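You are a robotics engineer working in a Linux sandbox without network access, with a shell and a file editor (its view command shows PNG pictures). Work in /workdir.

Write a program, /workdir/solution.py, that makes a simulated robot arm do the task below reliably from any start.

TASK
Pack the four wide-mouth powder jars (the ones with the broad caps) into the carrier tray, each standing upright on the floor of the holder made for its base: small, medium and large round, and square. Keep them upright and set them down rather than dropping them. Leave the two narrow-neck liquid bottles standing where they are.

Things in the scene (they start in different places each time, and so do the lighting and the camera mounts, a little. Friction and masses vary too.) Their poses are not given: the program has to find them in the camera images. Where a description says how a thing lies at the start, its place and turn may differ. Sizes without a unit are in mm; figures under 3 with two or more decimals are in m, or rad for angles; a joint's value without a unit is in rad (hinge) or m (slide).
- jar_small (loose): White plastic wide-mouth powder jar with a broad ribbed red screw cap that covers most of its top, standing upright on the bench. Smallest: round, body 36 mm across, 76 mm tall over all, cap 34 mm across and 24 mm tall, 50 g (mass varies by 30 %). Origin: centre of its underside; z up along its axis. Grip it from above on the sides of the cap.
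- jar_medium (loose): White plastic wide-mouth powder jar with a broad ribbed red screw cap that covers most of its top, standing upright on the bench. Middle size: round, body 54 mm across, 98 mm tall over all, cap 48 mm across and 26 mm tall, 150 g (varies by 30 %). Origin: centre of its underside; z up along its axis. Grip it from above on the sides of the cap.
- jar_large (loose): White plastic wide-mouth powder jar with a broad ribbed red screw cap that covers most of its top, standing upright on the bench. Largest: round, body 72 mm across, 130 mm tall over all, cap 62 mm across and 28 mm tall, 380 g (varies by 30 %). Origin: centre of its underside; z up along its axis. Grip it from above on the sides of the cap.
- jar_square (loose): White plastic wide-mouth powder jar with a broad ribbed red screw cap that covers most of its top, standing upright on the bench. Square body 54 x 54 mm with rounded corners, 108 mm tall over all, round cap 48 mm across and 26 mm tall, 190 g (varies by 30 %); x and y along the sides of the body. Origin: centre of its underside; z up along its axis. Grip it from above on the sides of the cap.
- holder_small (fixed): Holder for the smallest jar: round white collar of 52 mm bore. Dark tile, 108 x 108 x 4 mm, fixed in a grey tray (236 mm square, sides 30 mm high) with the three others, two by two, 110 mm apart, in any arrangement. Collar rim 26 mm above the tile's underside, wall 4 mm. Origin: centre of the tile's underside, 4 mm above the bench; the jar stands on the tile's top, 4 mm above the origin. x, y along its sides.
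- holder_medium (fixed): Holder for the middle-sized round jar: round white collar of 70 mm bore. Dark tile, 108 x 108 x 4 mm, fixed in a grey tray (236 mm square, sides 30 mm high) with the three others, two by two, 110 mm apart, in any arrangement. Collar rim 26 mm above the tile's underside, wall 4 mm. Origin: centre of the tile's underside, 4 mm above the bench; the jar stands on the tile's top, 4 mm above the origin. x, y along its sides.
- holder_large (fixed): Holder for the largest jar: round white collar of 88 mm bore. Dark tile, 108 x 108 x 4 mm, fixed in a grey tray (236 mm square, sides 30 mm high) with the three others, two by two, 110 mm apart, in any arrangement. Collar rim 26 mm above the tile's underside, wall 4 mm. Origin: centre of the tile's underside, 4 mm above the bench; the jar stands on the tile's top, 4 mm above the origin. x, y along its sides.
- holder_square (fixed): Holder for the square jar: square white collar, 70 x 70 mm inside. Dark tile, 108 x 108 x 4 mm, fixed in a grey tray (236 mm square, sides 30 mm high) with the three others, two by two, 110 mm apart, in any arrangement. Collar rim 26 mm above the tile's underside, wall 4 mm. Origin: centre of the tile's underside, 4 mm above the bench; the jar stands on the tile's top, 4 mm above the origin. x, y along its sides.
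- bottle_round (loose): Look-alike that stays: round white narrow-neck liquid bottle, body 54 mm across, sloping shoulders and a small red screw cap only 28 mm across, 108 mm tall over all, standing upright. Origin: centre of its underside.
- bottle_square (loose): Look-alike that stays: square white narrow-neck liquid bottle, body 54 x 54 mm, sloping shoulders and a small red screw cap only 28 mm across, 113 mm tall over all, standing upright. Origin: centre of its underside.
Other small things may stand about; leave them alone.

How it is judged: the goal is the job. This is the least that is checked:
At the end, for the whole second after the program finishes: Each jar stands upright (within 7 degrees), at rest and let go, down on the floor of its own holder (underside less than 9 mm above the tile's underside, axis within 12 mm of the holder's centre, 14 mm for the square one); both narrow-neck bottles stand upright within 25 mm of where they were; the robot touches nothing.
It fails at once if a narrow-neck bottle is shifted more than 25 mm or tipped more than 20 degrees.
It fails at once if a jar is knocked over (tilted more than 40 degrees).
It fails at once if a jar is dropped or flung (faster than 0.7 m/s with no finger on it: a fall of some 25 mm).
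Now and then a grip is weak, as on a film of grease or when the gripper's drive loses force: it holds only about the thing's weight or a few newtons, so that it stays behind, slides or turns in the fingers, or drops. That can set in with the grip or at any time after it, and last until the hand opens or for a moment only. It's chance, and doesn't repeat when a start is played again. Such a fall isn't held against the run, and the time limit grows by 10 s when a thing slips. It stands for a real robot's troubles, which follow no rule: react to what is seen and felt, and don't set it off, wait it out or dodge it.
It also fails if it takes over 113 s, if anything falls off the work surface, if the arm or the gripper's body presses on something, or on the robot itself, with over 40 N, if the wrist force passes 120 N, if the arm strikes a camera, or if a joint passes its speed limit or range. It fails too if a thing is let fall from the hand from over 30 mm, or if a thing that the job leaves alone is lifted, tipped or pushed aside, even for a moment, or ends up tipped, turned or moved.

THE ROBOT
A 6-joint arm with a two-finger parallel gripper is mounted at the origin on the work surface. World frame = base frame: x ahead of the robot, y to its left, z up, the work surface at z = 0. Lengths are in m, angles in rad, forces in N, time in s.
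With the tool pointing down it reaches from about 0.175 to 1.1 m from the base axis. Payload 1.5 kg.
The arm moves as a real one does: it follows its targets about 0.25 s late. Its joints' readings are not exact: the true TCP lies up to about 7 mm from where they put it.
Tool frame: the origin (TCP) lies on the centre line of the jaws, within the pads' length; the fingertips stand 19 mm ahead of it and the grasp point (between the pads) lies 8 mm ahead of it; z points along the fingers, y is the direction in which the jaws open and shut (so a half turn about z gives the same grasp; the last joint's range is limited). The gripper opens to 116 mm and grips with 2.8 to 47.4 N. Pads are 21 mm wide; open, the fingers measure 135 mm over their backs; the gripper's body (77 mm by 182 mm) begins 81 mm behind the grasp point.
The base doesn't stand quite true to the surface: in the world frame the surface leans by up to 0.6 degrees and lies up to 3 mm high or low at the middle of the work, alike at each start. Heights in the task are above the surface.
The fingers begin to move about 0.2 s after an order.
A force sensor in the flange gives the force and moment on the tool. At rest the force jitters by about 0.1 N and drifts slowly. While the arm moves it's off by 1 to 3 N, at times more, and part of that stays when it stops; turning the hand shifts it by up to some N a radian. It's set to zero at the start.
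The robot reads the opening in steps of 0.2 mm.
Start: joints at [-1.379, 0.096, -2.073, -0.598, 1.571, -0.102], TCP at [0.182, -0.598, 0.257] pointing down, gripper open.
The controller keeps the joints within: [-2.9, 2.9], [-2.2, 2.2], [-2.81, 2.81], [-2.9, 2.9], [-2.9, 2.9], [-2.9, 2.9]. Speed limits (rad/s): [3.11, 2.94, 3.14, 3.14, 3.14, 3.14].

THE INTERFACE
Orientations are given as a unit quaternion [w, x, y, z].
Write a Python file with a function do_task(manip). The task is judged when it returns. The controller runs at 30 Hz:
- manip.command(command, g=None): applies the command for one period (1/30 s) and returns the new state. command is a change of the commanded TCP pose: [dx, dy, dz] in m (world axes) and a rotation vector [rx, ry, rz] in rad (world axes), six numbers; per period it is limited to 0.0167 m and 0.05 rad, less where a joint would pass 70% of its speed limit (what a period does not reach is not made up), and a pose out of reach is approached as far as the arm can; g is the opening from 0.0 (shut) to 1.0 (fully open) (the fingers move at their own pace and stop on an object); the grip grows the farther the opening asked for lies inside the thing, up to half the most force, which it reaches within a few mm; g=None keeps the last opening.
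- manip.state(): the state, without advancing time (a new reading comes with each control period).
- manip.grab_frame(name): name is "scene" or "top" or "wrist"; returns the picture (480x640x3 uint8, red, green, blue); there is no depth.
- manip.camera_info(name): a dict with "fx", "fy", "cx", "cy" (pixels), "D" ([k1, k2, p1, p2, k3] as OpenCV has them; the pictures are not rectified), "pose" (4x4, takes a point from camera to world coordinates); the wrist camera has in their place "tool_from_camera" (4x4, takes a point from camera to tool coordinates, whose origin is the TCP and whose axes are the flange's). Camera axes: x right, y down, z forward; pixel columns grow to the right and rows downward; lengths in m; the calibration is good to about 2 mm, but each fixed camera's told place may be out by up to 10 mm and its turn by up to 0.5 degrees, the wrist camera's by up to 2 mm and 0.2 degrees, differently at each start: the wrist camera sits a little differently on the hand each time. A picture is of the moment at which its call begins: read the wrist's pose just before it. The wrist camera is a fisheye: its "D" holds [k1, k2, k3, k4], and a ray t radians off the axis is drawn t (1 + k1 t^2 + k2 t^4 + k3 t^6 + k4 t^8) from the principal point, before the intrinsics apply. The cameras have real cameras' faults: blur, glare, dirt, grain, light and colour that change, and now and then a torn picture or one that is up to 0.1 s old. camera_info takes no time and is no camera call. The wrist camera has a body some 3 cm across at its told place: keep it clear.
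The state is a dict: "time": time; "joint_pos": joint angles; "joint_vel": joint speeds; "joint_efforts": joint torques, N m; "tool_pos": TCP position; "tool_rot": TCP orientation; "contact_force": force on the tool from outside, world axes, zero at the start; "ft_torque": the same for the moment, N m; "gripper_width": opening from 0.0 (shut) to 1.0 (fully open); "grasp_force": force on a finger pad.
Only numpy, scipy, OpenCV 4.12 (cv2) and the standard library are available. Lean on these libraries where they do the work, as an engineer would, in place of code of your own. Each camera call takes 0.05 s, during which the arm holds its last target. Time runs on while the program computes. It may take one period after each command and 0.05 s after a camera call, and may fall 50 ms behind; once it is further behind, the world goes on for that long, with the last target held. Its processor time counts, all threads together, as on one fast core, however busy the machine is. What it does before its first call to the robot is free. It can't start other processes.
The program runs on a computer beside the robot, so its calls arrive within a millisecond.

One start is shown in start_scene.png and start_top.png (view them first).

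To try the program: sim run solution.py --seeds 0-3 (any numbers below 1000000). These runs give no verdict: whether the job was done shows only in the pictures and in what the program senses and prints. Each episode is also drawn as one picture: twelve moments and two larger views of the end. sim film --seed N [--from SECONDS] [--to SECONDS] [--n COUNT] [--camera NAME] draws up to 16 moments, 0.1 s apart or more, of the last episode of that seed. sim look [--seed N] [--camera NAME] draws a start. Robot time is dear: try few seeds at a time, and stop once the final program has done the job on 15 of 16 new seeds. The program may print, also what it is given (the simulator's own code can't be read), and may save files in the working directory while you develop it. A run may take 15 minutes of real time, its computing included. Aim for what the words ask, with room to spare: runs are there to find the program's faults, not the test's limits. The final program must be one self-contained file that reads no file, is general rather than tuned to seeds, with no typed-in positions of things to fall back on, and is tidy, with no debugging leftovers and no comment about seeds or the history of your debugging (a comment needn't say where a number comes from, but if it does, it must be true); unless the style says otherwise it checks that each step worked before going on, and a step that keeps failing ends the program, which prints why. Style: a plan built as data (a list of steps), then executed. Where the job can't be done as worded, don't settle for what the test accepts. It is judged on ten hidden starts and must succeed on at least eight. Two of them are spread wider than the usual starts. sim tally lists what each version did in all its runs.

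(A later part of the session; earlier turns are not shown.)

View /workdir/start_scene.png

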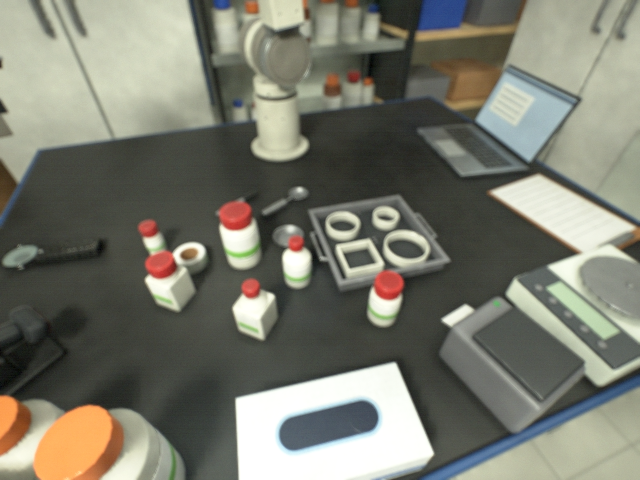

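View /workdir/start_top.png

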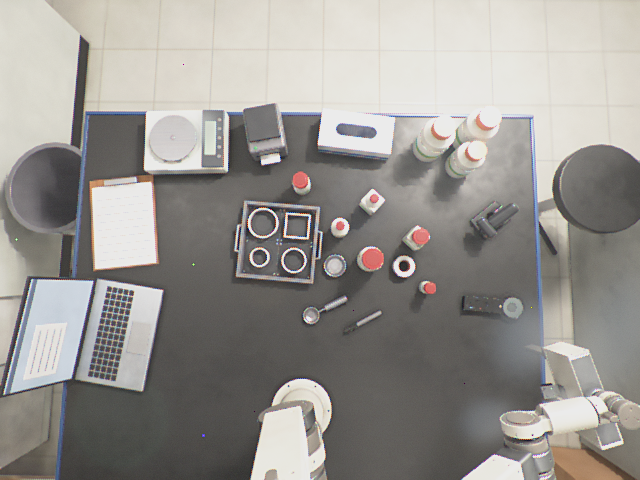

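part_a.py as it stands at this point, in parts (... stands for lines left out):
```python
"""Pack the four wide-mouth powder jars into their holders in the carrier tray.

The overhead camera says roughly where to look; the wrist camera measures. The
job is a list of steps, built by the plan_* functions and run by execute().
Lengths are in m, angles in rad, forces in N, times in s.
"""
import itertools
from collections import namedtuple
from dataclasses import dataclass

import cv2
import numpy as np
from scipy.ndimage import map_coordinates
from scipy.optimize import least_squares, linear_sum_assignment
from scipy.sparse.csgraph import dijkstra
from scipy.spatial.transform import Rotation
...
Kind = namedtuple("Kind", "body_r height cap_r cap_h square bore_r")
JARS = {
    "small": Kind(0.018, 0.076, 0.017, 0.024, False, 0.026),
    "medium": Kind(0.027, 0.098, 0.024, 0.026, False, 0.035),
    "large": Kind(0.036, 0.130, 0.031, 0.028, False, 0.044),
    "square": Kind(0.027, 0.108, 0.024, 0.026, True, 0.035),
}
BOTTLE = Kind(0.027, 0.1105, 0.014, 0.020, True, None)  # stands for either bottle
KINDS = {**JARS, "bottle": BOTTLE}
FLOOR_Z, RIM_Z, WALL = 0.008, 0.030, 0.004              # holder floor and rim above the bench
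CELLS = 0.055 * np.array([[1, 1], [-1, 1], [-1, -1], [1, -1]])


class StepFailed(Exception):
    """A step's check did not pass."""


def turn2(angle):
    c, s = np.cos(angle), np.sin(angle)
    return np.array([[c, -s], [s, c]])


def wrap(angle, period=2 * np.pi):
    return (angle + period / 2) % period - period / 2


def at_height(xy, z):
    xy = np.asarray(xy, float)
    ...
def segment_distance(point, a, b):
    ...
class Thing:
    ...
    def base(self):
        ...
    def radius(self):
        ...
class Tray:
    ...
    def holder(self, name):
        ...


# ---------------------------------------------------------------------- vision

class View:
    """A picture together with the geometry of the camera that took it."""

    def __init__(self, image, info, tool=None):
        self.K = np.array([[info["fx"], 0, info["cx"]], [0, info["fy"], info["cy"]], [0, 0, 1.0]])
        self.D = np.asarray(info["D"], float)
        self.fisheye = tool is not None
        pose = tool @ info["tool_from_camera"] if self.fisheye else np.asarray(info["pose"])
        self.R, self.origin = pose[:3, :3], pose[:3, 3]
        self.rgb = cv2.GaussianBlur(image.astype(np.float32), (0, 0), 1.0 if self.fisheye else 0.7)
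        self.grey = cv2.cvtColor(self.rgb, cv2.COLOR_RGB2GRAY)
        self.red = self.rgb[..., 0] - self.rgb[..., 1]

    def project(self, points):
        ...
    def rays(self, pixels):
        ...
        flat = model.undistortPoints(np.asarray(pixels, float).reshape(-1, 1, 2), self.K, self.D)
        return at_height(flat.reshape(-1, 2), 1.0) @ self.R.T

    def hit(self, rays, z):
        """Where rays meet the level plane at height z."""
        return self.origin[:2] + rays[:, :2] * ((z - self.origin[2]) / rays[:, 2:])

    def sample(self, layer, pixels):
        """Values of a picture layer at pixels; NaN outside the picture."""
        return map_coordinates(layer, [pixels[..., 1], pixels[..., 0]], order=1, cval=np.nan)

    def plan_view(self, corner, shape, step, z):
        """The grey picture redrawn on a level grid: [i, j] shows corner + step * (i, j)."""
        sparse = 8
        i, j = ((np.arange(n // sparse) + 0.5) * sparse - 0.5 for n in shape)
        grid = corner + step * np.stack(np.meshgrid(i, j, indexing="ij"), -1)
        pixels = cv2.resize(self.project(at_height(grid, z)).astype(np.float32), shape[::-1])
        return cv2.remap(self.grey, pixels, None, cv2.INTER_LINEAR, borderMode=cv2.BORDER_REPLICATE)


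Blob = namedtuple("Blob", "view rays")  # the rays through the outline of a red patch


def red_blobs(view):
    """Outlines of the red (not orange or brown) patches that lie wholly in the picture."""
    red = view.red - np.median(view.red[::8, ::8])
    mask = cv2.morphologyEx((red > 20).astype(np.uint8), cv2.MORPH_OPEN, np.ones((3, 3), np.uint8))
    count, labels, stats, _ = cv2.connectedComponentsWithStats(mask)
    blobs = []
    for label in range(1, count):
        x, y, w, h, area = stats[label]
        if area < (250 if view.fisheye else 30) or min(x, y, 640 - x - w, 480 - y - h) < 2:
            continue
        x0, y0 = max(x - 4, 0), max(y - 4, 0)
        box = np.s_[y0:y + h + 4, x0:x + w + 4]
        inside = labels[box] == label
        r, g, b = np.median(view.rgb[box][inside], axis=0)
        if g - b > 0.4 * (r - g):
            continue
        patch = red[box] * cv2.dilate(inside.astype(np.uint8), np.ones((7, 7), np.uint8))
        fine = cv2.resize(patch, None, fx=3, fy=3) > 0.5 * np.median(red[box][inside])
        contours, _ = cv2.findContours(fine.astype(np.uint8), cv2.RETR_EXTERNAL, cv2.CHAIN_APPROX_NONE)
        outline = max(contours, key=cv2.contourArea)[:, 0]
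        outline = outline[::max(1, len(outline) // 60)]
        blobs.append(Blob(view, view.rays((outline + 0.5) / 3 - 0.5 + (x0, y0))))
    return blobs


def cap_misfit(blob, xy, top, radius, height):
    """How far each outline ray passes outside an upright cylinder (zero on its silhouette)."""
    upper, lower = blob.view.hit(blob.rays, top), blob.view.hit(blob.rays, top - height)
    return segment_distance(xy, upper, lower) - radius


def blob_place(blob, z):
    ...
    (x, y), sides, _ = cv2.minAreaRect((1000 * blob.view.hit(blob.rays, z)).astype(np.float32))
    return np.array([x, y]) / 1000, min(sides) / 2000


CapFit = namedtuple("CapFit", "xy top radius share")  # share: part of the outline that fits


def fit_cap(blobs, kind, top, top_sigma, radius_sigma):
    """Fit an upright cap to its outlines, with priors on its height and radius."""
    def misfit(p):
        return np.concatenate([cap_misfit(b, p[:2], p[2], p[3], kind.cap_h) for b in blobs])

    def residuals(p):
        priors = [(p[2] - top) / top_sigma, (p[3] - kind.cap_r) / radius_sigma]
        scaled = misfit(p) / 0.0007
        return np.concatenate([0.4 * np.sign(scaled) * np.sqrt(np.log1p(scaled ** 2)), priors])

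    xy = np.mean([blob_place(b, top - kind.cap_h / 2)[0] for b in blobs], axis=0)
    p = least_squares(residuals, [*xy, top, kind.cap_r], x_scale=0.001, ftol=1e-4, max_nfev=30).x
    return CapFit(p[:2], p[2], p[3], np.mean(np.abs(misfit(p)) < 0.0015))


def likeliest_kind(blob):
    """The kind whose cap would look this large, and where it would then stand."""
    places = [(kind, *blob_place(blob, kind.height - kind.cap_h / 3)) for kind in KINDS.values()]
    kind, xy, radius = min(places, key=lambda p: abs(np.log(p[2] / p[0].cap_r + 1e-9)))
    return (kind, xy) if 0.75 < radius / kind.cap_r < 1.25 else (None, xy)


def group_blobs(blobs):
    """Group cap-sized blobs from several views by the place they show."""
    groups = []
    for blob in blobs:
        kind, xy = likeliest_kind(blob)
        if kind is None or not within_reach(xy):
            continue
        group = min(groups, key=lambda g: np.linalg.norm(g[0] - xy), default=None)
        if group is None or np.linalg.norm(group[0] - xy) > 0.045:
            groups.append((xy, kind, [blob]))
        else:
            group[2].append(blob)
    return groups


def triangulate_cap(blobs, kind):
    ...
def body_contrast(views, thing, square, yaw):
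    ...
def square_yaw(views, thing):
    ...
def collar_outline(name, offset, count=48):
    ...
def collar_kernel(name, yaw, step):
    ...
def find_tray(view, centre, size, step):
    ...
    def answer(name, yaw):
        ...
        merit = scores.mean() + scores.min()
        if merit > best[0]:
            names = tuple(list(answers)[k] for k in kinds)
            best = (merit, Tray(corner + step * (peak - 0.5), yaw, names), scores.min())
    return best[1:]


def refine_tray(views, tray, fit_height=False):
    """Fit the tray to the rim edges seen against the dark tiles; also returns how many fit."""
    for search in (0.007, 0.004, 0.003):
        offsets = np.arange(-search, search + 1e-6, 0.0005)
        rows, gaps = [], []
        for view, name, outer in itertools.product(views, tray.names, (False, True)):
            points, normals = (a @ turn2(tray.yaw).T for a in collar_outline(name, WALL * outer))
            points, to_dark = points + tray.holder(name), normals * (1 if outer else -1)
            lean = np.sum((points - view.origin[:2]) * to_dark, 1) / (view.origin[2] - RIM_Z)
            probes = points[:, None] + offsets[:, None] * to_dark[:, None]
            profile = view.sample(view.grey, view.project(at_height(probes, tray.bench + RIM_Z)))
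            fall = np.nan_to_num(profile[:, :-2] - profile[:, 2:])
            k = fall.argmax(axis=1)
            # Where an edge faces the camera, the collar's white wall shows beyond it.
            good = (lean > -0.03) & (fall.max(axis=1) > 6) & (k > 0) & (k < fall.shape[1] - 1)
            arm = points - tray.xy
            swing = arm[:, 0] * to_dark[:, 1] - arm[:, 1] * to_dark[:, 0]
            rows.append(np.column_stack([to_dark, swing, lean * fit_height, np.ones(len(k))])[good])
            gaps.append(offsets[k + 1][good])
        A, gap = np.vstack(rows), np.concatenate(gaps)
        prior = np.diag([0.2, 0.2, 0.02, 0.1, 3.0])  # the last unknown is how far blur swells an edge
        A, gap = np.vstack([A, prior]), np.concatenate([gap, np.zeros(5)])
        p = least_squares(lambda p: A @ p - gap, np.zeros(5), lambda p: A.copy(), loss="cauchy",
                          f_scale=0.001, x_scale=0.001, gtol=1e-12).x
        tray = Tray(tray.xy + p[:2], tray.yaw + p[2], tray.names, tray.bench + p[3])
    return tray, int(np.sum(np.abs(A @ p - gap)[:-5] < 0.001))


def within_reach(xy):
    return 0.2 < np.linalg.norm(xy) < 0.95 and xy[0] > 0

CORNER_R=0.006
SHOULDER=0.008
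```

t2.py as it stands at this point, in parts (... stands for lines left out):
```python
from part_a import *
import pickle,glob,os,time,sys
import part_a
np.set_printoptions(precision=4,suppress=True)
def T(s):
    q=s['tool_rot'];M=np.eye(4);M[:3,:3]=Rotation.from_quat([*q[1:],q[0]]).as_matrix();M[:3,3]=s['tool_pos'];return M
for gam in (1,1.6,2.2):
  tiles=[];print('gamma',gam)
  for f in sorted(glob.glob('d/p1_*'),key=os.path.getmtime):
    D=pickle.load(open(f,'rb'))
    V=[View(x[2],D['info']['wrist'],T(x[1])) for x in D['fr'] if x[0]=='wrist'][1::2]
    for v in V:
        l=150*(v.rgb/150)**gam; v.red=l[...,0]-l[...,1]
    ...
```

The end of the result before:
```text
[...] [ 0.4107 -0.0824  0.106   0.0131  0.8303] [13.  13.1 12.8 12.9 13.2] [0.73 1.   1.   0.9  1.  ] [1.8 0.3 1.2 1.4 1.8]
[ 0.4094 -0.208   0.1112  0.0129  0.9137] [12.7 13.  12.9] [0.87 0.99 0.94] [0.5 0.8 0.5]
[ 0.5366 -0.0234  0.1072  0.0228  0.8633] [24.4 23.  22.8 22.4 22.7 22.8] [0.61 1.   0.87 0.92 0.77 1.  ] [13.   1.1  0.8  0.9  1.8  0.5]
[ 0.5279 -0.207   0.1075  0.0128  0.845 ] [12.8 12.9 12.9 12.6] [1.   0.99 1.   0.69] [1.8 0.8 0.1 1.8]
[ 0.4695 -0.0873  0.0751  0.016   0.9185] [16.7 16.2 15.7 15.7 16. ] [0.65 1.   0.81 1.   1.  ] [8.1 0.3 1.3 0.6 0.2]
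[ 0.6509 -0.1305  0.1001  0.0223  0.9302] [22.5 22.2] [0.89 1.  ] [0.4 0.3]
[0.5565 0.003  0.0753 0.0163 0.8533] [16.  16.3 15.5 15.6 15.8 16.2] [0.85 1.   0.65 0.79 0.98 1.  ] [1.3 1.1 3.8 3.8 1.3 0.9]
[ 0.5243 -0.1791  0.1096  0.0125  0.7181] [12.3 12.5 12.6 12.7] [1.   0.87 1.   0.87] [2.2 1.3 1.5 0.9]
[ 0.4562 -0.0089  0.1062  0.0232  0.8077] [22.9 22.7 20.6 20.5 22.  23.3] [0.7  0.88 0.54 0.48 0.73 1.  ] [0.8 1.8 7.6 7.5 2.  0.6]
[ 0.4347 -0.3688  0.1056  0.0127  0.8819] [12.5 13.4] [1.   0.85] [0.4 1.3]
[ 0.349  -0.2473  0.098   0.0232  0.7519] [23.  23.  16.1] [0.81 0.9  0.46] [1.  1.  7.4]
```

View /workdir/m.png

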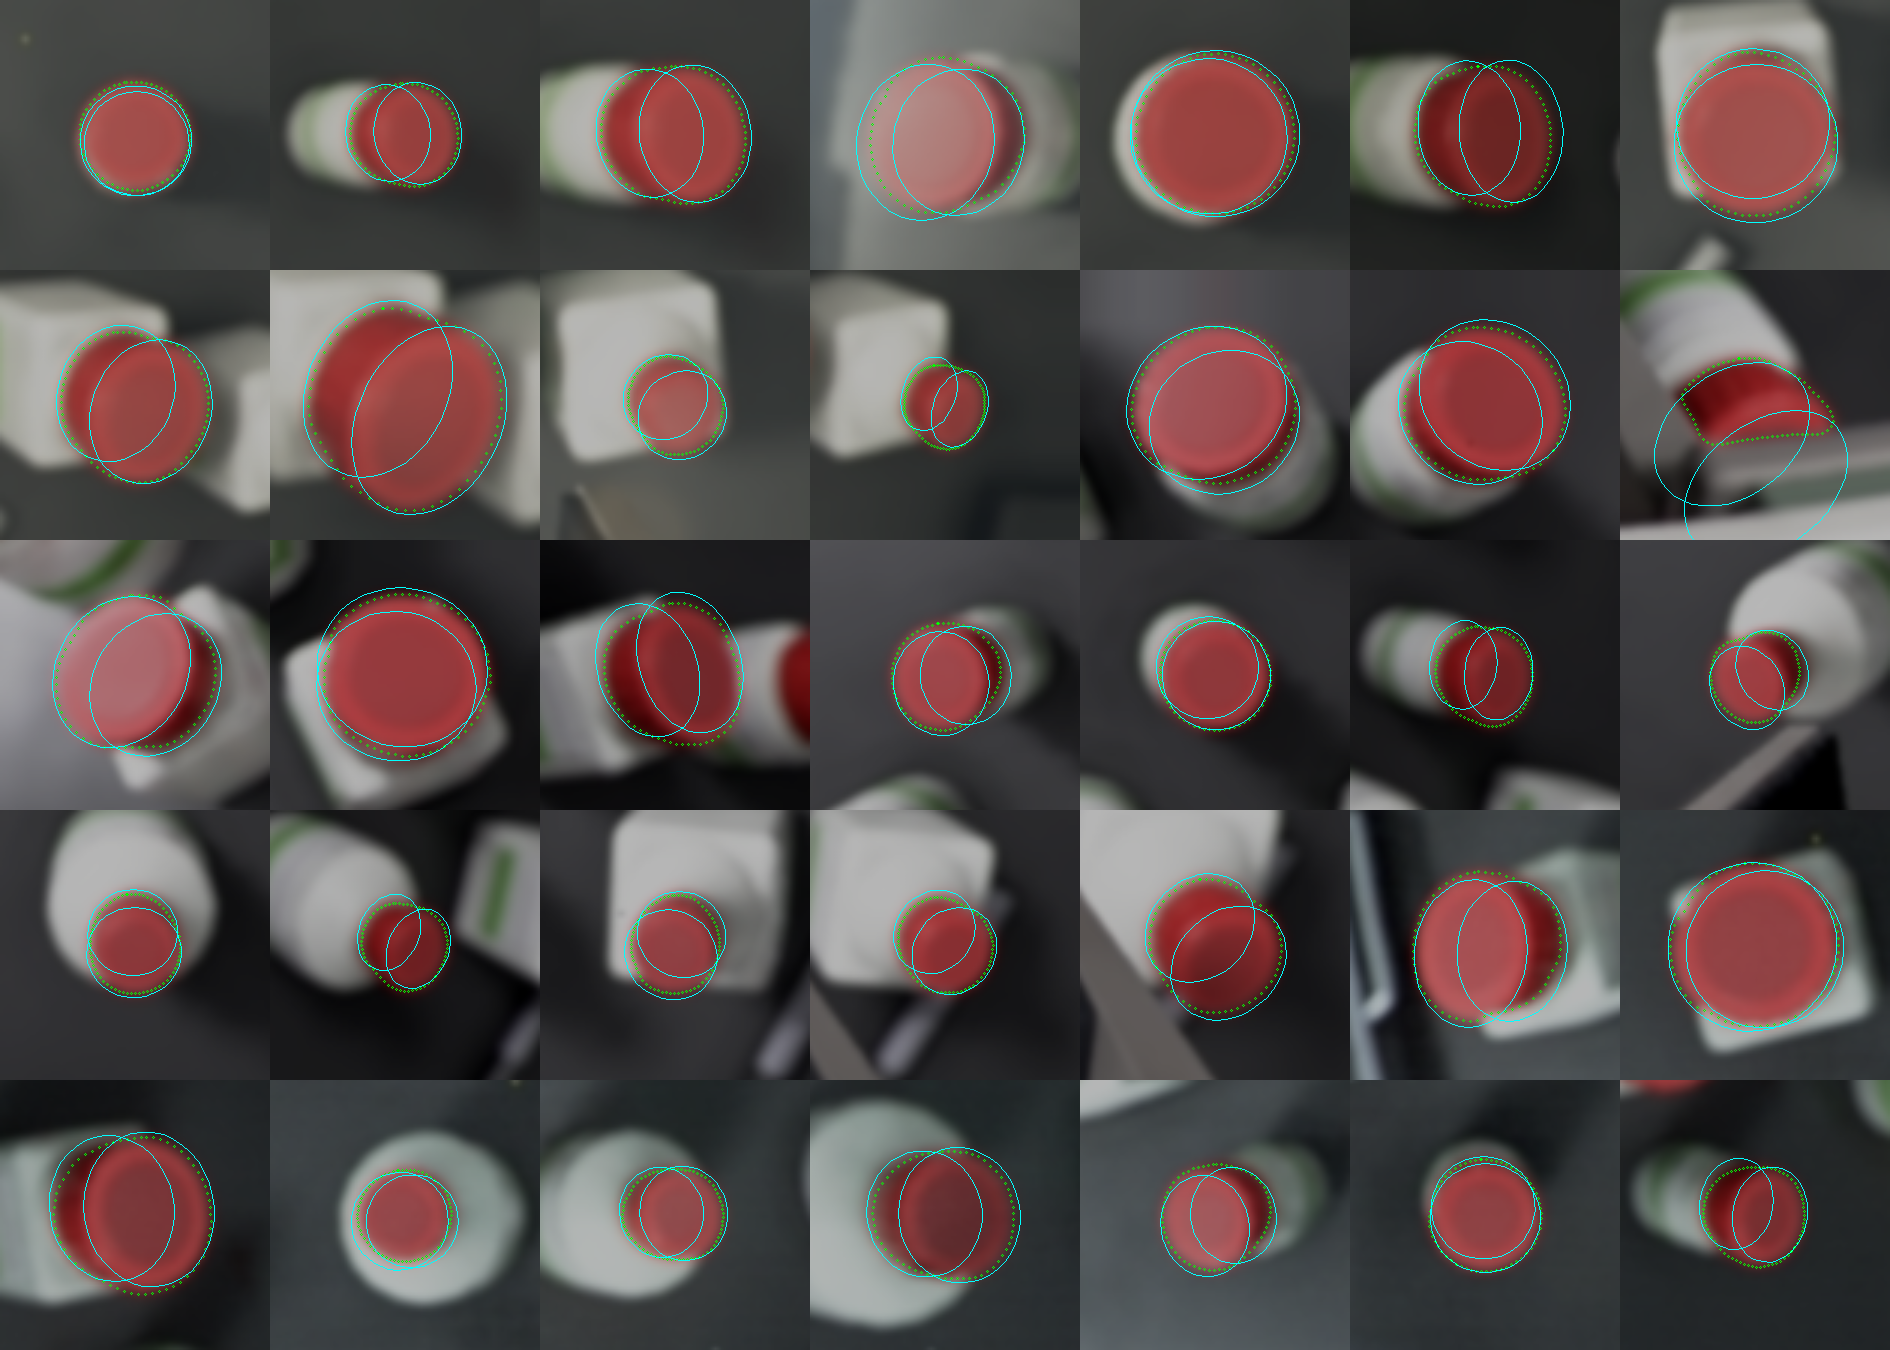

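```bash
cd /workdir; python3 - <<'E'
s=open('part_a.py').read()
s=s[:s.index('\nCORNER_R=0.006')]
def rep(a,b):
    global s
    assert s.count(a)==1,a
    s=s.replace(a,b)
rep('''CELLS = 0.055 * np.array([[1, 1], [-1, 1], [-1, -1], [1, -1]])
''','''CELLS = 0.055 * np.array([[1, 1], [-1, 1], [-1, -1], [1, -1]])
CORNER_R, SHOULDER = 0.006, 0.008                       # square body: corner radius, drop below the cap
CAP_ROUNDING = 0.003                                    # a cap looks this much shorter at either end

# ------------------------------------------------------------------- the robot

PERIOD = 1 / 30
FULL_OPENING = 0.116
TIP_AHEAD, FINGER_THICK, PAD_HALF = 0.019, 0.010, 0.0105
BODY_BEHIND, BODY_HALF = 0.073, np.array([0.0385, 0.091])
BODY_ROW = 385                                          # the gripper's body fills the wrist picture below
''')
rep('''    def __init__(self, image, info, tool=None):
''','''    def __init__(self, image, info, tool=None, opening=FULL_OPENING):
        self.tool, self.opening = tool, opening
''')
rep('''    def sample(self''','''    def behind_hand(self, pixels):
        """Which pixels show the gripper, or lie beyond the picture's edge."""
        hidden = np.any((pixels < 3) | (pixels > (636, BODY_ROW if self.fisheye else 476)), axis=1)
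        if self.fisheye:
            rays = self.rays(pixels) @ self.tool[:3, :3]
            eye = (self.origin - self.tool[:3, 3]) @ self.tool[:3, :3]
            for x in (PAD_HALF + 0.003, 0, -PAD_HALF - 0.003):
                _, y, z = (eye + rays * (x - eye[0]) / np.minimum(rays[:, :1], -1e-6)).T
                hidden |= (z < TIP_AHEAD + 0.003) & (np.abs(y) > self.opening / 2 - 0.003)
        return hidden

    def behind(self, things, points):
        """Which points are hidden by the hand or by one of the things."""
        hidden = self.behind_hand(self.project(points))
        for thing in things:
            upper, lower = (self.hit(points - self.origin, z) for z in (thing.top, max(thing.base, RIM_Z)))
            hidden |= segment_distance(thing.xy, upper, lower) < thing.kind.body_r + 0.004
        return hidden

    def sample(self''')
rep('''Blob = namedtuple("Blob", "view rays")  # the rays through the outline of a red patch''','''Blob = namedtuple("Blob", "view rays whole")  # rays through the clear part of a red patch's outline''')
rep("patches that lie wholly in the picture.","patches in a picture.")
rep(" or min(x, y, 640 - x - w, 480 - y - h) < 2:",":")
rep('''        outline = outline[::max(1, len(outline) // 60)]
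        blobs.append(Blob(view, view.rays((outline + 0.5) / 3 - 0.5 + (x0, y0))))
''','''        outline = (outline[::max(1, len(outline) // 60)] + 0.5) / 3 - 0.5 + (x0, y0)
        clear = ~view.behind_hand(outline)
        if clear.sum() >= 15:
            blobs.append(Blob(view, view.rays(outline[clear]), clear.mean() > 0.9))
''')
rep("    upper, lower = blob.view.hit(blob.rays, top), blob.view.hit(blob.rays, top - height)","    upper, lower = (blob.view.hit(blob.rays, z) for z in (top - CAP_ROUNDING, top - height + CAP_ROUNDING))")
a=s.index('def fit_cap');b=s.index('def likeliest_kind')
s=s[:a]+'''def fit_cap(blobs, kind, top, top_sigma, radius_sigma, radius=None, xy=None):
    """Fit an upright cap to its outlines, with priors on its height and radius."""
    radius = radius or kind.cap_r - 0.001
    if xy is None:
        xy = np.mean([blob_place(b, top - kind.cap_h / 2)[0] for b in blobs], axis=0)

    def misfit(p):
        return np.concatenate([cap_misfit(b, p[:2], p[2], p[3], kind.cap_h) for b in blobs])

    def residuals(p, scale):
        gaps = misfit(p) / scale
        priors = [(p[2] - top) / top_sigma, (p[3] - radius) / radius_sigma]
        return np.concatenate([0.4 * np.sign(gaps) * np.sqrt(np.log1p(gaps ** 2)), priors])

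    p = [*xy, top, radius]
    for scale in (0.003, 0.0007):
        p = least_squares(residuals, p, args=(scale,), x_scale=0.001, ftol=1e-4, max_nfev=20).x
    return CapFit(p[:2], p[2], p[3], np.mean(np.abs(misfit(p)) < 0.0015))


'''+s[b:]
rep("if kind is None or not within_reach(xy):","if kind is None or not blob.whole or not within_reach(xy):")
rep("def refine_tray(views, tray, fit_height=False):","def refine_tray(views, tray, things, turn_weight):")
rep('''(k < fall.shape[1] - 1)
''','''(k < fall.shape[1] - 1)
            good &= ~view.behind(things, at_height(points + 0.002 * to_dark, tray.bench + RIM_Z))
''')
rep("swing, lean * fit_height, np.ones","swing, np.ones")
rep("np.diag([0.2, 0.2, 0.02, 0.1, 3.0])","np.diag([0.2, 0.2, turn_weight, 3.0])")
rep("np.concatenate([gap, np.zeros(5)])","np.concatenate([gap, np.zeros(4)])")
rep("np.zeros(5), lambda","np.zeros(4), lambda")
rep("tray.bench + p[3])","tray.bench)")
rep("[:-5]","[:-4]")
open('part_a.py','w').write(s)
E
cat > part_b.py <<'E'


def identify_things(views):
    """The jars by name, and the bottles, that the wrist views pin down."""
    jars, bottles, doubts = {}, [], {}
    for _, guess, blobs in group_blobs([b for view in views for b in red_blobs(view)]):
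        fit = triangulate_cap(blobs, guess)
        if fit is None:
            continue
        doubt = {name: np.hypot((fit.radius + 0.001 - kind.cap_r) / 0.001, (fit.top - kind.height) / 0.006)
                 for name, kind in KINDS.items()}
        name, yaw = min(doubt, key=doubt.get), 0.0
        if doubt[name] > 4:
            continue
        if name in ("medium", "square"):
            yaw, lead = square_yaw([b.view for b in blobs], Thing(KINDS[name], fit.xy, fit.top))
            name = "square" if lead > 5 else "medium"
        thing = Thing(KINDS[name], fit.xy, fit.top, yaw)
        if name == "bottle":
            bottles.append(thing)
        elif doubt[name] < doubts.get(name, np.inf):
            jars[name], doubts[name] = thing, doubt[name]
    return jars, bottles


def cap_near(view, thing, reach, **priors):
    """Fit the cap of a thing that is expected within reach of its known place; None if unseen."""
    fits = [fit_cap([blob], thing.kind, thing.top, xy=thing.xy, **priors) for blob in red_blobs(view)
            if np.linalg.norm(blob_place(blob, thing.top - thing.kind.cap_h / 2)[0] - thing.xy) < reach + 0.015]
    fits = [f for f in fits if f.share > 0.6 and np.linalg.norm(f.xy - thing.xy) < reach
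            and abs(f.radius + 0.001 - thing.kind.cap_r) < 0.003]
    return max(fits, key=lambda f: f.share, default=None)


# ---------------------------------------------------------------------- motion

class Arm:
    """Smooth moves of the tool, which points down and is turned by a yaw."""

    def __init__(self, manip):
        self.manip = manip
        self.state = manip.state()
        self.target = np.array(self.state["tool_pos"])
        self.yaw = np.arctan2(*self.tool()[[1, 0], 0])

    @property
    def pos(self):
        return np.array(self.state["tool_pos"])

    @property
    def opening(self):
        return self.state["gripper_width"] * FULL_OPENING

    @property
    def push(self):
        return self.state["contact_force"][2]

    def tool(self):
        pose = np.eye(4)
        pose[:3, :3] = Rotation.from_quat(self.state["tool_rot"], scalar_first=True).as_matrix()
        pose[:3, 3] = self.pos
        return pose

    def tick(self, shift=(0, 0, 0), turn=0.0, opening=None):
        g = None if opening is None else min(opening / FULL_OPENING, 1.0)
        self.state = self.manip.command([*shift, 0, 0, turn], g)
        self.target = self.target + shift
        self.yaw += turn

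    def move(self, goal, yaw=None, speed=0.45, stop=None):
        """Send the target along a straight line; returns False if stop() cut the move short."""
        shift, turn = goal - self.target, 0.0 if yaw is None else yaw - self.yaw
        length = np.linalg.norm(shift)
        swing = length / max(segment_distance(np.zeros(2), self.target[:2], np.asarray(goal[:2])), 0.15)
        duration = max(1.5 * length / speed, np.sqrt(6 * length / MAX_ACCEL),
                       1.5 * abs(turn) / MAX_TURN_RATE, 1.5 * (abs(turn) + swing) / MAX_JOINT_RATE)
        u = np.linspace(0, 1, int(duration / PERIOD) + 2)
        for part in np.diff(3 * u ** 2 - 2 * u ** 3):
            self.tick(part * shift, part * turn)
            if stop and stop():
                return False
        return True

    def move_z(self, z, speed=0.25, stop=None):
        return self.move(at_height(self.target[:2], z), speed=speed, stop=stop)

    def settle(self, tolerance=0.003, rate=0.025, stop=None):
        """Wait for the arm to catch up with its target; returns False if stop() came first."""
        for _ in range(45):
            if (np.linalg.norm(self.pos - self.target) < tolerance
                    and np.abs(self.state["joint_vel"]).max() < rate):
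                break
            self.tick()
            if stop and stop():
                return False
        return True

    def pass_by(self, stop=None):
        """Wait only until the arm is near enough to its target to start the next leg."""
        return self.settle(0.008, np.inf, stop)

    def halt_descent(self, z):
        """Pull the target, which runs ahead of the arm, back to height z."""
        while abs(z - self.target[2]) > 1e-6:
            self.tick((0, 0, np.clip(z - self.target[2], -0.015, 0.015)))

    def resting_push(self):
        readings = []
        for _ in range(3):
            self.tick()
            readings.append(self.push)
        return np.mean(readings)

    def set_jaws(self, opening):
        """Order an opening and wait until the fingers reach it or stop on something."""
        history = []
        for _ in range(60):
            self.tick(opening=opening)
            history.append(self.opening)
            if abs(self.opening - opening) < 0.003 or (len(history) > 12 and np.ptp(history[-4:]) < 0.0003):
                break

    def look(self):
        self.state = self.manip.state()
        tool, opening = self.tool(), self.opening
        return View(self.manip.grab_frame("wrist"), self.manip.camera_info("wrist"), tool, opening)

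    def look_from(self, goal, yaw=None):
        self.move(goal, yaw)
        self.settle(0.006)
        return self.look()


# -------------------------------------------------------------------- planning

MAX_ACCEL, MAX_TURN_RATE, MAX_JOINT_RATE = 1.5, 1.3, 2.0
SURVEY_Z, TRAY_VIEW_Z, HOVER_Z = 0.37, 0.28, 0.185
VIEW_AHEAD = 0.02           # the clear part of the wrist picture is centred this far ahead of the TCP
JAW_GAP = 0.014             # between each open finger and the cap
CAP_MARGIN = 0.005          # the fingertips stay this far above the cap's lower edge
CARRY_Z = 0.048             # of the jar's underside: clears the tray and small things on the bench
CARRY_SPEED = 0.25
PASSING_GAP = 0.018
MAX_FAILURES = 4

Step = namedtuple("Step", "action jar details", defaults=(None, ()))


def grip_height(thing):
    return thing.top - thing.kind.cap_h + CAP_MARGIN + TIP_AHEAD


def jaw_opening(kind):
    return 2 * (kind.cap_r + JAW_GAP)


def best_yaw(thing, others, yaw_now, options):
    """Of the optional yaws, one that keeps the open hand clear of the others with little turning."""
    fingers = np.array([PAD_HALF, jaw_opening(thing.kind) / 2 + FINGER_THICK])
    parts = ((fingers, grip_height(thing) - TIP_AHEAD), (BODY_HALF, grip_height(thing) + BODY_BEHIND))

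    def merit(yaw):
        gaps = [0.03]
        for other, (half, underside) in itertools.product(others, parts):
            offset = np.abs((other.xy - thing.xy) @ turn2(yaw))
            aside = np.linalg.norm(np.maximum(offset - half, 0)) - other.radius
            gaps.append(max(aside, underside - other.top))
        return min(gaps) - 0.004 * abs(yaw - yaw_now)

    azimuth = np.arctan2(thing.xy[1], thing.xy[0])
    return max((yaw for yaw in options if abs(yaw - azimuth) < 2.0), key=merit)


def low_route(thing, goal, others, area):
    """Corners of a short way round the others that keeps within area; None if there is none."""
    centres = np.array([other.xy for other in others])
    own = max(thing.radius, thing.kind.cap_r + FINGER_THICK + 0.002)
    radii = np.array([other.radius for other in others]) + own + PASSING_GAP
    angles = np.linspace(0, 2 * np.pi, 12, endpoint=False)
    ring = 1.06 * np.stack([np.cos(angles), np.sin(angles)], 1)
    corners = (centres[:, None] + radii[:, None, None] * ring).reshape(-1, 2)
    nodes = np.array([thing.xy, goal, *(c for c in corners if cv2.pointPolygonTest(area, 1000 * c, True) > -40)])
    # Leaving or reaching a place that is closer than this to a neighbour is allowed.
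    allowed = np.minimum(radii, np.linalg.norm(nodes[:, None] - centres, axis=2) - 0.001)
    allowed[2:] = radii
    gaps = segment_distance(centres, nodes[:, None, None], nodes[None, :, None])
    free = np.all(gaps >= np.minimum(allowed[:, None], allowed[None]), axis=2)
    lengths = np.linalg.norm(nodes[:, None] - nodes, axis=2) + 0.05
    costs, previous = dijkstra(lengths * free, indices=0, return_predecessors=True)
    if costs[1] > lengths[0, 1] + 0.4:
        return None
    route = [1]
    while previous[route[0]] > 0:
        route.insert(0, previous[route[0]])
    return nodes[route]


def carry_route(thing, goal, others, area):
    """Height for the jar's underside, corners to pass, and a cost: round the others, else over them."""
    route = low_route(thing, goal, others, area)
    if route is not None:
        legs = np.linalg.norm(np.diff([thing.xy, *route], axis=0), axis=1)
        return CARRY_Z, route, np.sum(legs + 0.05)
    below = [other.top for other in others
             if segment_distance(other.xy, thing.xy, goal) < other.radius + thing.radius + 0.04]
    return max(below, default=CARRY_Z) + 0.025, [goal], np.linalg.norm(goal - thing.xy) + 1.0


def plan_packing(job):
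    """The steps that pack every jar still outside its holder, in the cheapest order."""
    waiting = [name for name in JARS if name not in job.packed]
    goals = {name: Thing(kind, job.tray.holder(name), job.tray.bench + FLOOR_Z + kind.height)
             for name, kind in JARS.items()}

    def others(name, done):
        return job.bottles + [goals[n] if n in done else jar for n, jar in job.jars.items() if n != name]

    @functools.cache
    def route(name, done):
        return carry_route(job.jars[name], goals[name].xy, others(name, done), job.area)

    order = min(itertools.permutations(waiting),
                key=lambda names: sum(route(n, frozenset(names[:i]))[2] for i, n in enumerate(names)))
    steps, yaw = [], job.arm.yaw
    any_yaw = np.radians(np.arange(-180, 180, 10))
    for i, name in enumerate(order):
        jar, done = job.jars[name], frozenset(order[:i])
        pick_yaw = best_yaw(jar, others(name, done), yaw, any_yaw)
        squared = pick_yaw + wrap(job.tray.yaw - jar.yaw, np.pi / 2) + np.pi / 2 * np.arange(-2, 3)
        yaw = best_yaw(goals[name], others(name, done), pick_yaw, squared if jar.kind.square else any_yaw)
        height, corners, _ = route(name, done)
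        steps += [Step("aim", name, (pick_yaw,)), Step("grip", name), Step("lift", name, (height,)),
                  Step("carry", name, (corners, yaw)), Step("line_up", name), Step("set_down", name),
                  Step("let_go", name), Step("check_jar", name)]
    return steps + [Step("check_tray")]


def plan_recovery(failed):
    """The steps that bring the hand and the knowledge of the scene back to a known state."""
    if failed.jar is None:
        return [Step("survey_again")]
    return [Step("free_hand", failed.jar), Step("find_again", failed.jar)]


SURVEY_PLAN = [Step("scan_overhead"), Step("survey_jars"), Step("survey_tray")]


# ----------------------------------------------------------------------- steps

Grip = namedtuple("Grip", "cap radius opening")  # cap: the middle of the cap's top in tool coordinates


class Job:
    """What is known about the scene, and one method for each kind of step."""

    def __init__(self, manip):
        self.arm = Arm(manip)
        self.sightings, self.views = [], []
        self.jars, self.bottles, self.packed = {}, [], set()
        self.tray = self.area = self.held = None

    def things(self):
        return [*self.jars.values(), *self.bottles]

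    def view_of(self, xy, z):
        return self.arm.look_from(at_height(np.subtract(xy, (VIEW_AHEAD, 0)), z), 0.0)

    def scan_overhead(self):
        manip = self.arm.manip
        image = np.median([manip.grab_frame("top") for _ in range(3)], axis=0)
        view = View(image, manip.camera_info("top"))
        self.sightings = [xy for xy, _, _ in group_blobs(red_blobs(view))]
        self.tray, score = find_tray(view, (0.5, 0), (0.9, 1.5), 0.003)
        log('top', self.sightings, self.tray, score)
        if not self.sightings:
            raise StepFailed("no red caps in the overhead picture")

    def survey_jars(self):
        low, high = np.min(self.sightings, axis=0), np.max(self.sightings, axis=0)
        spread = np.maximum((high - low) / 2 - (0.07, 0.10), (0.04, 0.07))
        for corner in ((-1, -1), (1, -1), (1, 1), (-1, 1)):
            self.views.append(self.view_of((low + high) / 2 + spread * corner, SURVEY_Z))
        self.jars, self.bottles = identify_things(self.views)
        log(self.jars, self.bottles)
        if len(self.jars) < 4 or len(self.bottles) < 2:
            raise StepFailed(f"found only the jars {list(self.jars)} and {len(self.bottles)} bottles")

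    def survey_tray(self):
        view = self.view_of(self.tray.xy, TRAY_VIEW_Z)
        tray, score = find_tray(view, self.tray.xy, (0.36, 0.36), 0.002)
        tray.bench = np.mean([thing.base for thing in self.things()])
        for jar in self.jars.values():
            jar.top += (tray.bench - jar.base) / 2
        self.tray, edges = refine_tray([view], tray, self.things(), 0.02)
        log(self.tray, score, edges)
        if score < 0.2 or edges < 80:
            raise StepFailed("the four holders are not clear in the wrist picture")
        places = [thing.xy for thing in self.things()] + [self.tray.holder(name) for name in JARS]
        self.area = cv2.convexHull(1000 * np.float32(places))

    def see_cap(self, thing, reach, **priors):
        for _ in range(3):
            view = self.arm.look()
            fit = cap_near(view, thing, reach, **priors)
            log('cap', thing.xy, thing.top, fit)
            if fit:
                return fit, view
        raise StepFailed("the cap is not where it should be")

    def aim(self, name, yaw):
        arm, jar = self.arm, self.jars[name]
        arm.tick(opening=jaw_opening(jar.kind))
        arm.move(at_height(jar.xy, HOVER_Z), yaw)
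        arm.settle(0.005)
        fit, view = self.see_cap(jar, 0.02, top_sigma=0.001, radius_sigma=0.002)
        jar.xy = fit.xy
        if jar.kind.square:
            log('yaw', jar.yaw, square_yaw([view], jar))

    def grip(self, name):
        arm, jar = self.arm, self.jars[name]
        rest = arm.resting_push()

        def bumped():
            return arm.push > rest + 7

        clear = (arm.move(at_height(jar.xy, jar.top + TIP_AHEAD + 0.012), speed=0.25, stop=bumped)
                 and arm.pass_by(bumped)
                 and arm.move_z(grip_height(jar), 0.10, bumped) and arm.settle(0.002, 0.05, bumped))
        if not clear:
            arm.halt_descent(arm.pos[2] + 0.005)
            raise StepFailed("the fingers met something on the way down")
        arm.set_jaws(2 * jar.kind.cap_r - 0.012)
        log('closed', arm.opening, arm.state['grasp_force'], arm.pos - arm.target)
        if abs(arm.opening - 2 * jar.kind.cap_r) > 0.005:
            raise StepFailed(f"the fingers closed to {1000 * arm.opening:.0f} mm")
        fit, view = self.see_cap(jar, 0.012, top_sigma=0.0005, radius_sigma=0.002)
        jar.xy = fit.xy
        cap = np.linalg.solve(view.tool, [*fit.xy, fit.top, 1])
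        self.held = Grip(cap, fit.radius, arm.opening)
        log(self.held)

    def follow_hand(self, name):
        """Move the record of the held jar to where the hand has taken it."""
        jar = self.jars[name]
        cap = self.arm.tool() @ self.held.cap
        jar.xy, jar.top = cap[:2], cap[2]
        return jar

    def grip_lost(self):
        return self.arm.opening < self.held.opening - 0.003

    def check_hold(self, name):
        """Look at the jar in the hand; returns the view and how far the jar has slid down."""
        jar = self.follow_hand(name)
        if self.grip_lost():
            raise StepFailed("the jar has left the fingers")
        fit, view = self.see_cap(jar, 0.012, top_sigma=0.02, radius_sigma=0.0001, radius=self.held.radius)
        slid = jar.top - fit.top
        log('slid', slid, fit.xy - jar.xy, self.arm.opening, self.arm.state['grasp_force'])
        return view, slid

    def lift(self, name, height):
        arm, jar = self.arm, self.jars[name]
        arm.move_z(arm.target[2] + self.tray.bench + height - jar.base, 0.15, self.grip_lost)
        arm.settle(0.005, 0.05, self.grip_lost)
        if self.check_hold(name)[1] > 0.006:
            raise StepFailed("the jar slides in the fingers")

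    def carry(self, name, corners, yaw):
        arm = self.arm
        offset = turn2(yaw) @ (self.held.cap[:2] * (1, -1))
        travelled = np.cumsum(np.linalg.norm(np.diff([arm.target[:2], *corners], axis=0), axis=1))
        yaws = arm.yaw + (yaw - arm.yaw) * travelled / travelled[-1]
        self.jars[name].yaw += yaw - arm.yaw
        for corner, turn in zip(corners, yaws):
            goal = at_height(corner - offset, arm.target[2])
            if not (arm.move(goal, turn, CARRY_SPEED, self.grip_lost)
                    and arm.settle(0.02, np.inf, self.grip_lost)):
                self.follow_hand(name)
                raise StepFailed("the jar has left the fingers")

    def line_up(self, name):
        arm = self.arm
        arm.pass_by()
        above = self.follow_hand(name).base - self.tray.bench - CARRY_Z
        if above > 0.02:
            arm.move_z(arm.target[2] - above, 0.2, self.grip_lost)
        arm.settle()
        view, slid = self.check_hold(name)
        jar = self.jars[name]
        if slid > 0.004:
            self.held.cap[2] += slid
            self.follow_hand(name)
        tray, edges = refine_tray([view], self.tray, self.things(), 1.0)
        shift = tray.holder(name) - self.tray.holder(name)
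        log('tray', shift, edges)
        if edges < 25 or np.linalg.norm(shift) > 0.008:
            tray = self.tray
        arm.move(at_height(arm.pos[:2] + tray.holder(name) - jar.xy, arm.target[2]), speed=0.05)
        arm.settle(0.0015)

    def lower_until_touch(self, name, surface):
        """Lower the held jar until it rests; returns how far above surface that happened."""
        arm = self.arm
        landing = arm.pos[2] - (self.follow_hand(name).base - surface)
        rest = arm.resting_push()
        if arm.move_z(min(landing + 0.008, arm.target[2]), 0.06, lambda: arm.push > rest + 5):
            while arm.push < rest + 3 and arm.pos[2] > landing - 0.012:
                arm.tick((0, 0, -0.015 * PERIOD))
        touch = arm.pos[2]
        arm.halt_descent(touch)
        log('touch', touch - landing, arm.push - rest, arm.pos - arm.target)
        self.follow_hand(name)
        return touch - landing

    def set_down(self, name):
        above = self.lower_until_touch(name, self.tray.bench + FLOOR_Z)
        if abs(above) > 0.011:
            raise StepFailed(f"the jar came to rest {1000 * above:.0f} mm above the holder's floor")

    def let_go(self, name):
        arm, jar = self.arm, self.jars[name]
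        arm.set_jaws(jaw_opening(jar.kind))
        self.held = None
        if arm.opening < 2 * jar.kind.cap_r + 0.01:
            arm.set_jaws(jaw_opening(jar.kind))
        arm.move_z(arm.target[2] + 0.025, 0.12)
        arm.move_z(max(HOVER_Z, arm.target[2]), 0.25)
        arm.settle(0.005)

    def check_jar(self, name):
        jar = self.jars[name]
        jar.top = self.tray.bench + FLOOR_Z + jar.kind.height
        fit, _ = self.see_cap(jar, 0.02, top_sigma=0.001, radius_sigma=0.002)
        jar.xy = fit.xy
        off = np.linalg.norm(fit.xy - self.tray.holder(name))
        log('placed', name, fit.xy - self.tray.holder(name))
        if off > 0.010:
            raise StepFailed(f"the jar stands {1000 * off:.0f} mm from its holder's centre")
        self.packed.add(name)

    def check_tray(self):
        self.view_of(self.tray.xy, TRAY_VIEW_Z)

    def free_hand(self, name):
        self.arm.settle()
        self.arm.look()
        if self.held and not self.grip_lost():
            self.lower_until_touch(name, self.tray.bench)
        self.let_go(name)

    def find_again(self, name):
        views = [self.view_of(self.jars[name].xy + (0, y), TRAY_VIEW_Z) for y in (-0.06, 0.06)]
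        jars, _ = identify_things(views)
        log(jars)
        if name not in jars:
            raise StepFailed("lost")
        self.jars[name] = jars[name]

    def survey_again(self):
        raise StepFailed("todo")


def execute(job, steps):
    """Run steps in turn; returns the one that failed and why, or None."""
    for step in steps:
        log('>>', step.action, step.jar, step.details, round(job.arm.state['time'], 2))
        try:
            getattr(job, step.action)(*([step.jar] if step.jar else []), *step.details)
        except StepFailed as why:
            print(f"{step.action} {step.jar or ''} failed: {why}")
            return step
    return None


def do_task(manip):
    job = Job(manip)
    if execute(job, SURVEY_PLAN):
        return
    for _ in range(MAX_FAILURES):
        failed = execute(job, plan_packing(job))
        if not failed:
            print("done")
            return
        if execute(job, plan_recovery(failed)):
            return
E
cat > rec.py <<'E'

_do=do_task
def log(*a): print(*a)
def do_task(m):
    import pickle,time
    np.set_printoptions(precision=4,suppress=True,legacy='1.25',linewidth=200)
    D={'info':{n:m.camera_info(n) for n in ['scene','top','wrist']},'fr':[],'log':[]}
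    class M:
        def command(s,c,g=None):
            r=m.command(c,g); D['log'].append((c,g,r)); return r
        def state(s): return m.state()
        def camera_info(s,n): return m.camera_info(n)
        def grab_frame(s,n):
            st=m.state(); im=m.grab_frame(n); D['fr'].append((n,st,im)); return im
    try: _do(M())
    finally:
        f='d/r_%d.pkl'%(D['fr'][0][2].astype(int).sum()%100000); print('saved',f,'t',m.state()['time'])
        pickle.dump(D,open(f,'wb'))
E
sed -i 's/^import itertools/import functools\nimport itertools/' part_a.py
cat part_a.py part_b.py rec.py > dev.py
sed -i 's/for gam in (1,1.6,2.2)/for gam in (1,)/' t2.py; python3 t2.py; sim run dev.py --seeds 1
```

```text
gamma 1
[ 0.5385 -0.2712  0.0751  0.0168  0.8272] [16.9 16.7 16.8] [1. 1. 1.] [2.1 0.4 0.2]
[ 0.5374 -0.1054  0.0982  0.0232  0.7336] [23.2 23.1 23.9 23.2] [1.   1.   0.96 1.  ] [1.9 0.4 2.7 0.3]
[ 0.4351 -0.2882  0.1057  0.0235  0.8963] [22.9 23.8] [1. 1.] [1.  0.4]
[ 0.6216 -0.1946  0.1013  0.0231  0.7692] [23. 23.] [0.98 1.  ] [1.8 0.8]
[ 0.6086 -0.102   0.1098  0.0231  0.6515] [23.5 23.  23.4] [0.98 1.   0.93] [1.3 0.4 3.1]
[ 0.4837 -0.1241  0.0767  0.0168  0.7301] [16.5 16.8 17.4 16.6 16.7] [1. 1. 1. 1. 1.] [2.6 0.5 1.6 0.6 2.2]
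[ 0.4089 -0.0832  0.1024  0.0138  1.    ] [13.6 13.8 14. ] [1. 1. 1.] [0.4 0.1 0.5]
[ 0.5379 -0.0238  0.1091  0.0232  0.6937] [24.  23.3 23.9 23.8 22.9 23.2] [0.98 1.   0.98 0.95 0.98 1.  ] [2.9 0.5 2.3 2.2 0.6 0.4]
[ 0.5279 -0.2077  0.1084  0.0135  0.855 ] [12.8 13.6 13.4] [1. 1. 1.] [1.8 0.4 0.1]
[ 0.47   -0.0874  0.0775  0.0169  0.825 ] [16.9 17.  17.1 16.6 16.7] [1.   1.   0.97 1.   1.  ] [2.5 0.2 1.6 0.5 0.1]
[ 0.4449 -0.346   0.1096  0.014   0.7734] [13.1 14.3] [1.   0.92] [1.4 0.4]
[0.5557 0.0018 0.0791 0.0169 0.6921] [17.3 16.8 16.7 16.8 16.7 16.7] [0.94 1.   1.   1.   1.   1.  ] [2.  0.2 2.2 2.  1.1 2.1]
[ 0.5241 -0.1787  0.1151  0.0128  0.7817] [12.1 12.7 12.8] [1.   0.84 1.  ] [2.1 0.4 0.4]
[ 0.4559 -0.0105  0.1116  0.0233  0.6554] [24.  23.2 23.4 23.  22.9] [1.   0.94 0.92 0.9  1.  ] [1.5 0.7 1.9 1.5 2.2]
[ 0.4353 -0.3673  0.1092  0.0139  0.6822] [13.2 15. ] [0.95 0.87] [0.8 1.2]
seed 1: ran (54.05 s, 0.6 s of it while the program computed)
  peaks (forces smoothed over 0.04 s; joint_speed as a share of its limit): {'wrist_N': 15.06, 'joint_speed': 0.28}
  printed:
    >> scan_overhead None () 0.0
    top [array([ 0.6452, -0.0134]), array([ 0.6498, -0.1168]), array([ 0.5365, -0.009 ]), array([ 0.5258, -0.1932]), array([ 0.4688, -0.0739]), array([ 0.4442, -0.3308])] Tray(xy=array([0.5285, 0.2355]), yaw=0.20943951023931956, names=('square', 'medium', 'small', 'large'), bench=0.0) 0.47274154
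    >> survey_jars None () 0.0
    {'medium': Thing(kind=Kind(body_r=0.027, height=0.098, cap_r=0.024, cap_h=0.026, square=False, bore_r=0.035), xy=array([ 0.6558, -0.1326]), top=0.10435019663349664, yaw=-0.2742315837283706), 'large': Thing(kind=Kind(body_r=0.036, height=0.13, cap_r=0.031, cap_h=0.028, square=False, bore_r=0.044), xy=array([ 0.6493, -0.0293]), top=0.13307823617062242, yaw=0.0), 'square': Thing(kind=Kind(body_r=0.027, height=0.108, cap_r=0.024, cap_h=0.026, square=True, bore_r=0.035), xy=array([ 0.5394, -0.0231]), top=0.11217880053528431, yaw=0.2321701643571533), 'small': Thing(kind=Kind(body_r=0.018, height=0.076, cap_r=0.017, cap_h=0.024, square=False, bore_r=0.026), xy=array([ 0.4719, -0.0868]), top=0.07950230393038736, yaw=0.0)} [Thing(kind=Kind(body_r=0.027, height=0.1105, cap_r=0.014, cap_h=0.02, square=True, bore_r=None), xy=array([ 0.5288, -0.2072]), top=0.10986506893583514, yaw=0.0), Thing(kind=Kind(body_r=0.027, height=0.1105, cap_r=0.014, cap_h=0.02, square=True, bore_r=None), xy=array([ 0.4457, -0.3447]), top=0.11216757130473207, yaw=0.0)]
    >> survey_tray None () 5.77
    Tray(xy=array([0.535 , 0.2203]), yaw=0.2144115607737819, names=('square', 'medium', 'small', 'large'), bench=0.003023696251726322) 0.510386 153
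    >> aim square (0.0,) 7.62
    cap [ 0.5394 -0.0231] 0.11160124839350531 CapFit(xy=array([ 0.5386, -0.024 ]), top=0.1115885007544443, radius=0.022738154439716836, share=0.9696969696969697)
    yaw 0.2321701643571533 (0.20752837290504192, 14.578976)
    >> grip square () 9.37
    closed 0.04616204102740907 23.700877025839873 [ 0.0002 -0.0004  0.0009]
    cap [ 0.5386 -0.024 ] 0.11160124839350531 CapFit(xy=array([ 0.5399, -0.0251]), top=0.11159849875427334, radius=0.02250637557097462, share=0.9069767441860465)
    Grip(cap=array([ 0.0011,  0.0008, -0.0011,  1.    ]), radius=0.02250637557097462, opening=0.04616204102740907)
    >> lift square (0.048,) 11.62
    cap [ 0.5395 -0.0251] 0.15683287028689363 CapFit(xy=array([ 0.5391, -0.0249]), top=0.15597487216855846, radius=0.022505653597543248, share=0.9069767441860465)
    slid 0.0008579981183351737 [-0.0004  0.0002] 0.04616204102740907 23.69851482391823
    >> carry square (array([[0.577 , 0.2857]]), -0.017758603583371446) 12.53
    >> line_up square () 14.48
    cap [0.5769 0.2832] 0.15894935746500838 CapFit(xy=array([0.5753, 0.2845]), top=0.1563929723770853, radius=0.022505207267395883, share=0.9318181818181818)
    slid 0.00255638508792308 [-0.0017  0.0014] 0.04616204102740907 23.69776402018033
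    tray [ 0.0004 -0.0004] 63
    >> set_down square () 14.97
    touch 0.0003146081015802382 11.783261851042445 [ 0.0009 -0.0002  0.    ]
    >> let_go square () 16.73
    >> check_jar square () 18.4
    cap [0.5783 0.2851] 0.11902369625172632 CapFit(xy=array([0.5765, 0.2867]), top=0.1190084336179099, radius=0.02262575678884103, share=0.9523809523809523)
    placed square [-0.0006  0.001 ]
    >> aim large (-0.6981317007977318,) 18.4
    cap [ 0.6493 -0.0293] 0.13305096621117438 CapFit(xy=array([ 0.6489, -0.0302]), top=0.13302138815893547, radius=0.029447185286503735, share=1.0)
    >> grip large () 20.08
    closed 0.060219617307360813 23.699730814209943 [ 0.0001 -0.0004  0.0009]
    cap [ 0.6489 -0.0302] 0.13305096621117438 CapFit(xy=array([ 0.6498, -0.0308]), top=0.13304074447805295, radius=0.029067417659124604, share=1.0)
    Grip(cap=array([ 0.0006, -0.0003, -0.0031,  1.    ]), radius=0.029067417659124604, opening=0.060219617307360813)
    >> lift large (0.048,) 22.27
    cap [ 0.6495 -0.0307] 0.17860174272787455 CapFit(xy=array([ 0.6498, -0.0307]), top=0.1789799448081641, radius=0.029067094504444876, share=1.0)
    slid -0.00037820208028954694 [0.0003 0.    ] 0.060219617307360813 23.697913836522275
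    >> carry large (array([[0.6004, 0.1782]]), -0.6981317007977318) 23.15
    >> line_up large () 24.53
    cap [0.601  0.1759] 0.18153791399227348 CapFit(xy=array([0.6006, 0.1764]), top=0.18022790371326103, radius=0.029066949141729918, share=1.0)
    slid 0.0013100102790124524 [-0.0004  0.0005] 0.060219617307360813 23.697595666694724
    tray [0.0003 0.0005] 28
    >> set_down large () 25.65
    touch -0.00037034683520553724 9.652825656253357 [ 0.0007 -0.0003 -0.    ]
    >> let_go large () 27.45
    >> check_jar large () 28.95
    cap [0.6015 0.1784] 0.14102369625172634 CapFit(xy=array([0.6013, 0.1792]), top=0.1409839539661562, radius=0.0291317645233427, share=1.0)
    placed large [0.0009 0.0009]
    >> aim medium (-0.6981317007977318,) 28.95
    cap [ 0.6558 -0.1326] 0.10268694644261148 CapFit(xy=array([ 0.6564, -0.1331]), top=0.10267126055148028, radius=0.022670936588417578, share=1.0)
    >> grip medium () 30.63
    closed 0.04616204102740907 23.699756364294444 [ 0.0003 -0.0006  0.0011]
    cap [ 0.6564 -0.1331] 0.10268694644261148 CapFit(xy=array([ 0.6577, -0.1345]), top=0.10268317631750298, radius=0.022543256279697776, share=1.0)
    Grip(cap=array([ 0.0013,  0.    , -0.0009,  1.    ]), radius=0.022543256279697776, opening=0.04616204102740907)
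    >> lift medium (0.048,) 32.95
    cap [ 0.657  -0.1343] 0.14624645745051557 CapFit(xy=array([ 0.657 , -0.1344]), top=0.14625663325714305, radius=0.022543087711042506, share=1.0)
    slid -1.0175806627488182e-05 [-0.     -0.0001] 0.04616204102740907 23.699734294023074
    >> carry medium (array([[0.5178, 0.1305],
           [0.4695, 0.2623]]), -0.6981317007977318) 33.8
    >> line_up medium () 36.62
    cap [0.4702 0.2601] 0.1489558844345775 CapFit(xy=array([0.4703, 0.2599]), top=0.14934387241587013, radius=0.022542876712050023, share=1.0)
    slid -0.0003879879812926368 [ 0.     -0.0001] 0.04616204102740907 23.699332473006507
    tray [ 0.0002 -0.0011] 107
    >> set_down medium () 37.07
    touch 0.0004793284399366715 11.364618373707808 [ 0.0005 -0.0002 -0.0001]
    >> let_go medium () 38.8
    >> check_jar medium () 40.53
    cap [0.4703 0.2611] 0.10902369625172632 CapFit(xy=array([0.4693, 0.2629]), top=0.10900854219395138, radius=0.022711890098740282, share=1.0)
    placed medium [-0.0003  0.0006]
    >> aim small (-0.6981317007977318,) 40.53
    cap [ 0.4719 -0.0868] 0.07926300009105684 CapFit(xy=array([ 0.4712, -0.0882]), top=0.07926555505076392, radius=0.016409354312244256, share=1.0)
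    >> grip small () 42.32
    closed 0.03210446474745734 23.701711633875675 [ 0.0002 -0.0004  0.001 ]
    cap [ 0.4712 -0.0882] 0.07926300009105684 CapFit(xy=array([ 0.4722, -0.0896]), top=0.07926560454882124, radius=0.016241511350442002, share=1.0)
    Grip(cap=array([0.0012, 0.0002, 0.001 , 1.    ]), radius=0.016241511350442002, opening=0.03210446474745734)
    >> lift small (0.048,) 44.73
    cap [ 0.4712 -0.0897] 0.1245073974114436 CapFit(xy=array([ 0.471 , -0.0894]), top=0.12333134734255607, radius=0.01624087616713473, share=1.0)
    slid 0.0011760500688875186 [-0.0002  0.0003] 0.03210446474745734 23.699882961482217
    >> carry small (array([[0.493 , 0.1548]]), 0.0) 45.68
    >> line_up small () 47.23
    cap [0.4929 0.1523] 0.1270872234612731 CapFit(xy=array([0.4923, 0.1522]), top=0.12502643100895827, radius=0.016240277041379557, share=1.0)
    slid 0.00206079245231483 [-0.0006 -0.0001] 0.03210446474745734 23.699151811779302
    tray [ 0.0014 -0.001 ] 81
    >> set_down small () 47.78
    touch 9.718620862465832e-05 12.554648930552208 [ 0.0008 -0.0001  0.    ]
    >> let_go small () 49.55
    >> check_jar small () 51.42
    cap [0.4952 0.1537] 0.08702369625172632 CapFit(xy=array([0.4923, 0.1545]), top=0.08701619843582696, radius=0.015895794242481654, share=0.9682539682539683)
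    placed small [-0.0007 -0.0003]
    >> check_tray None () 51.42
    done
    saved d/r_52543.pkl t 52.6833
seed 1 drawn, picture: /workdir/pics/film_6_1.png
1 run
```

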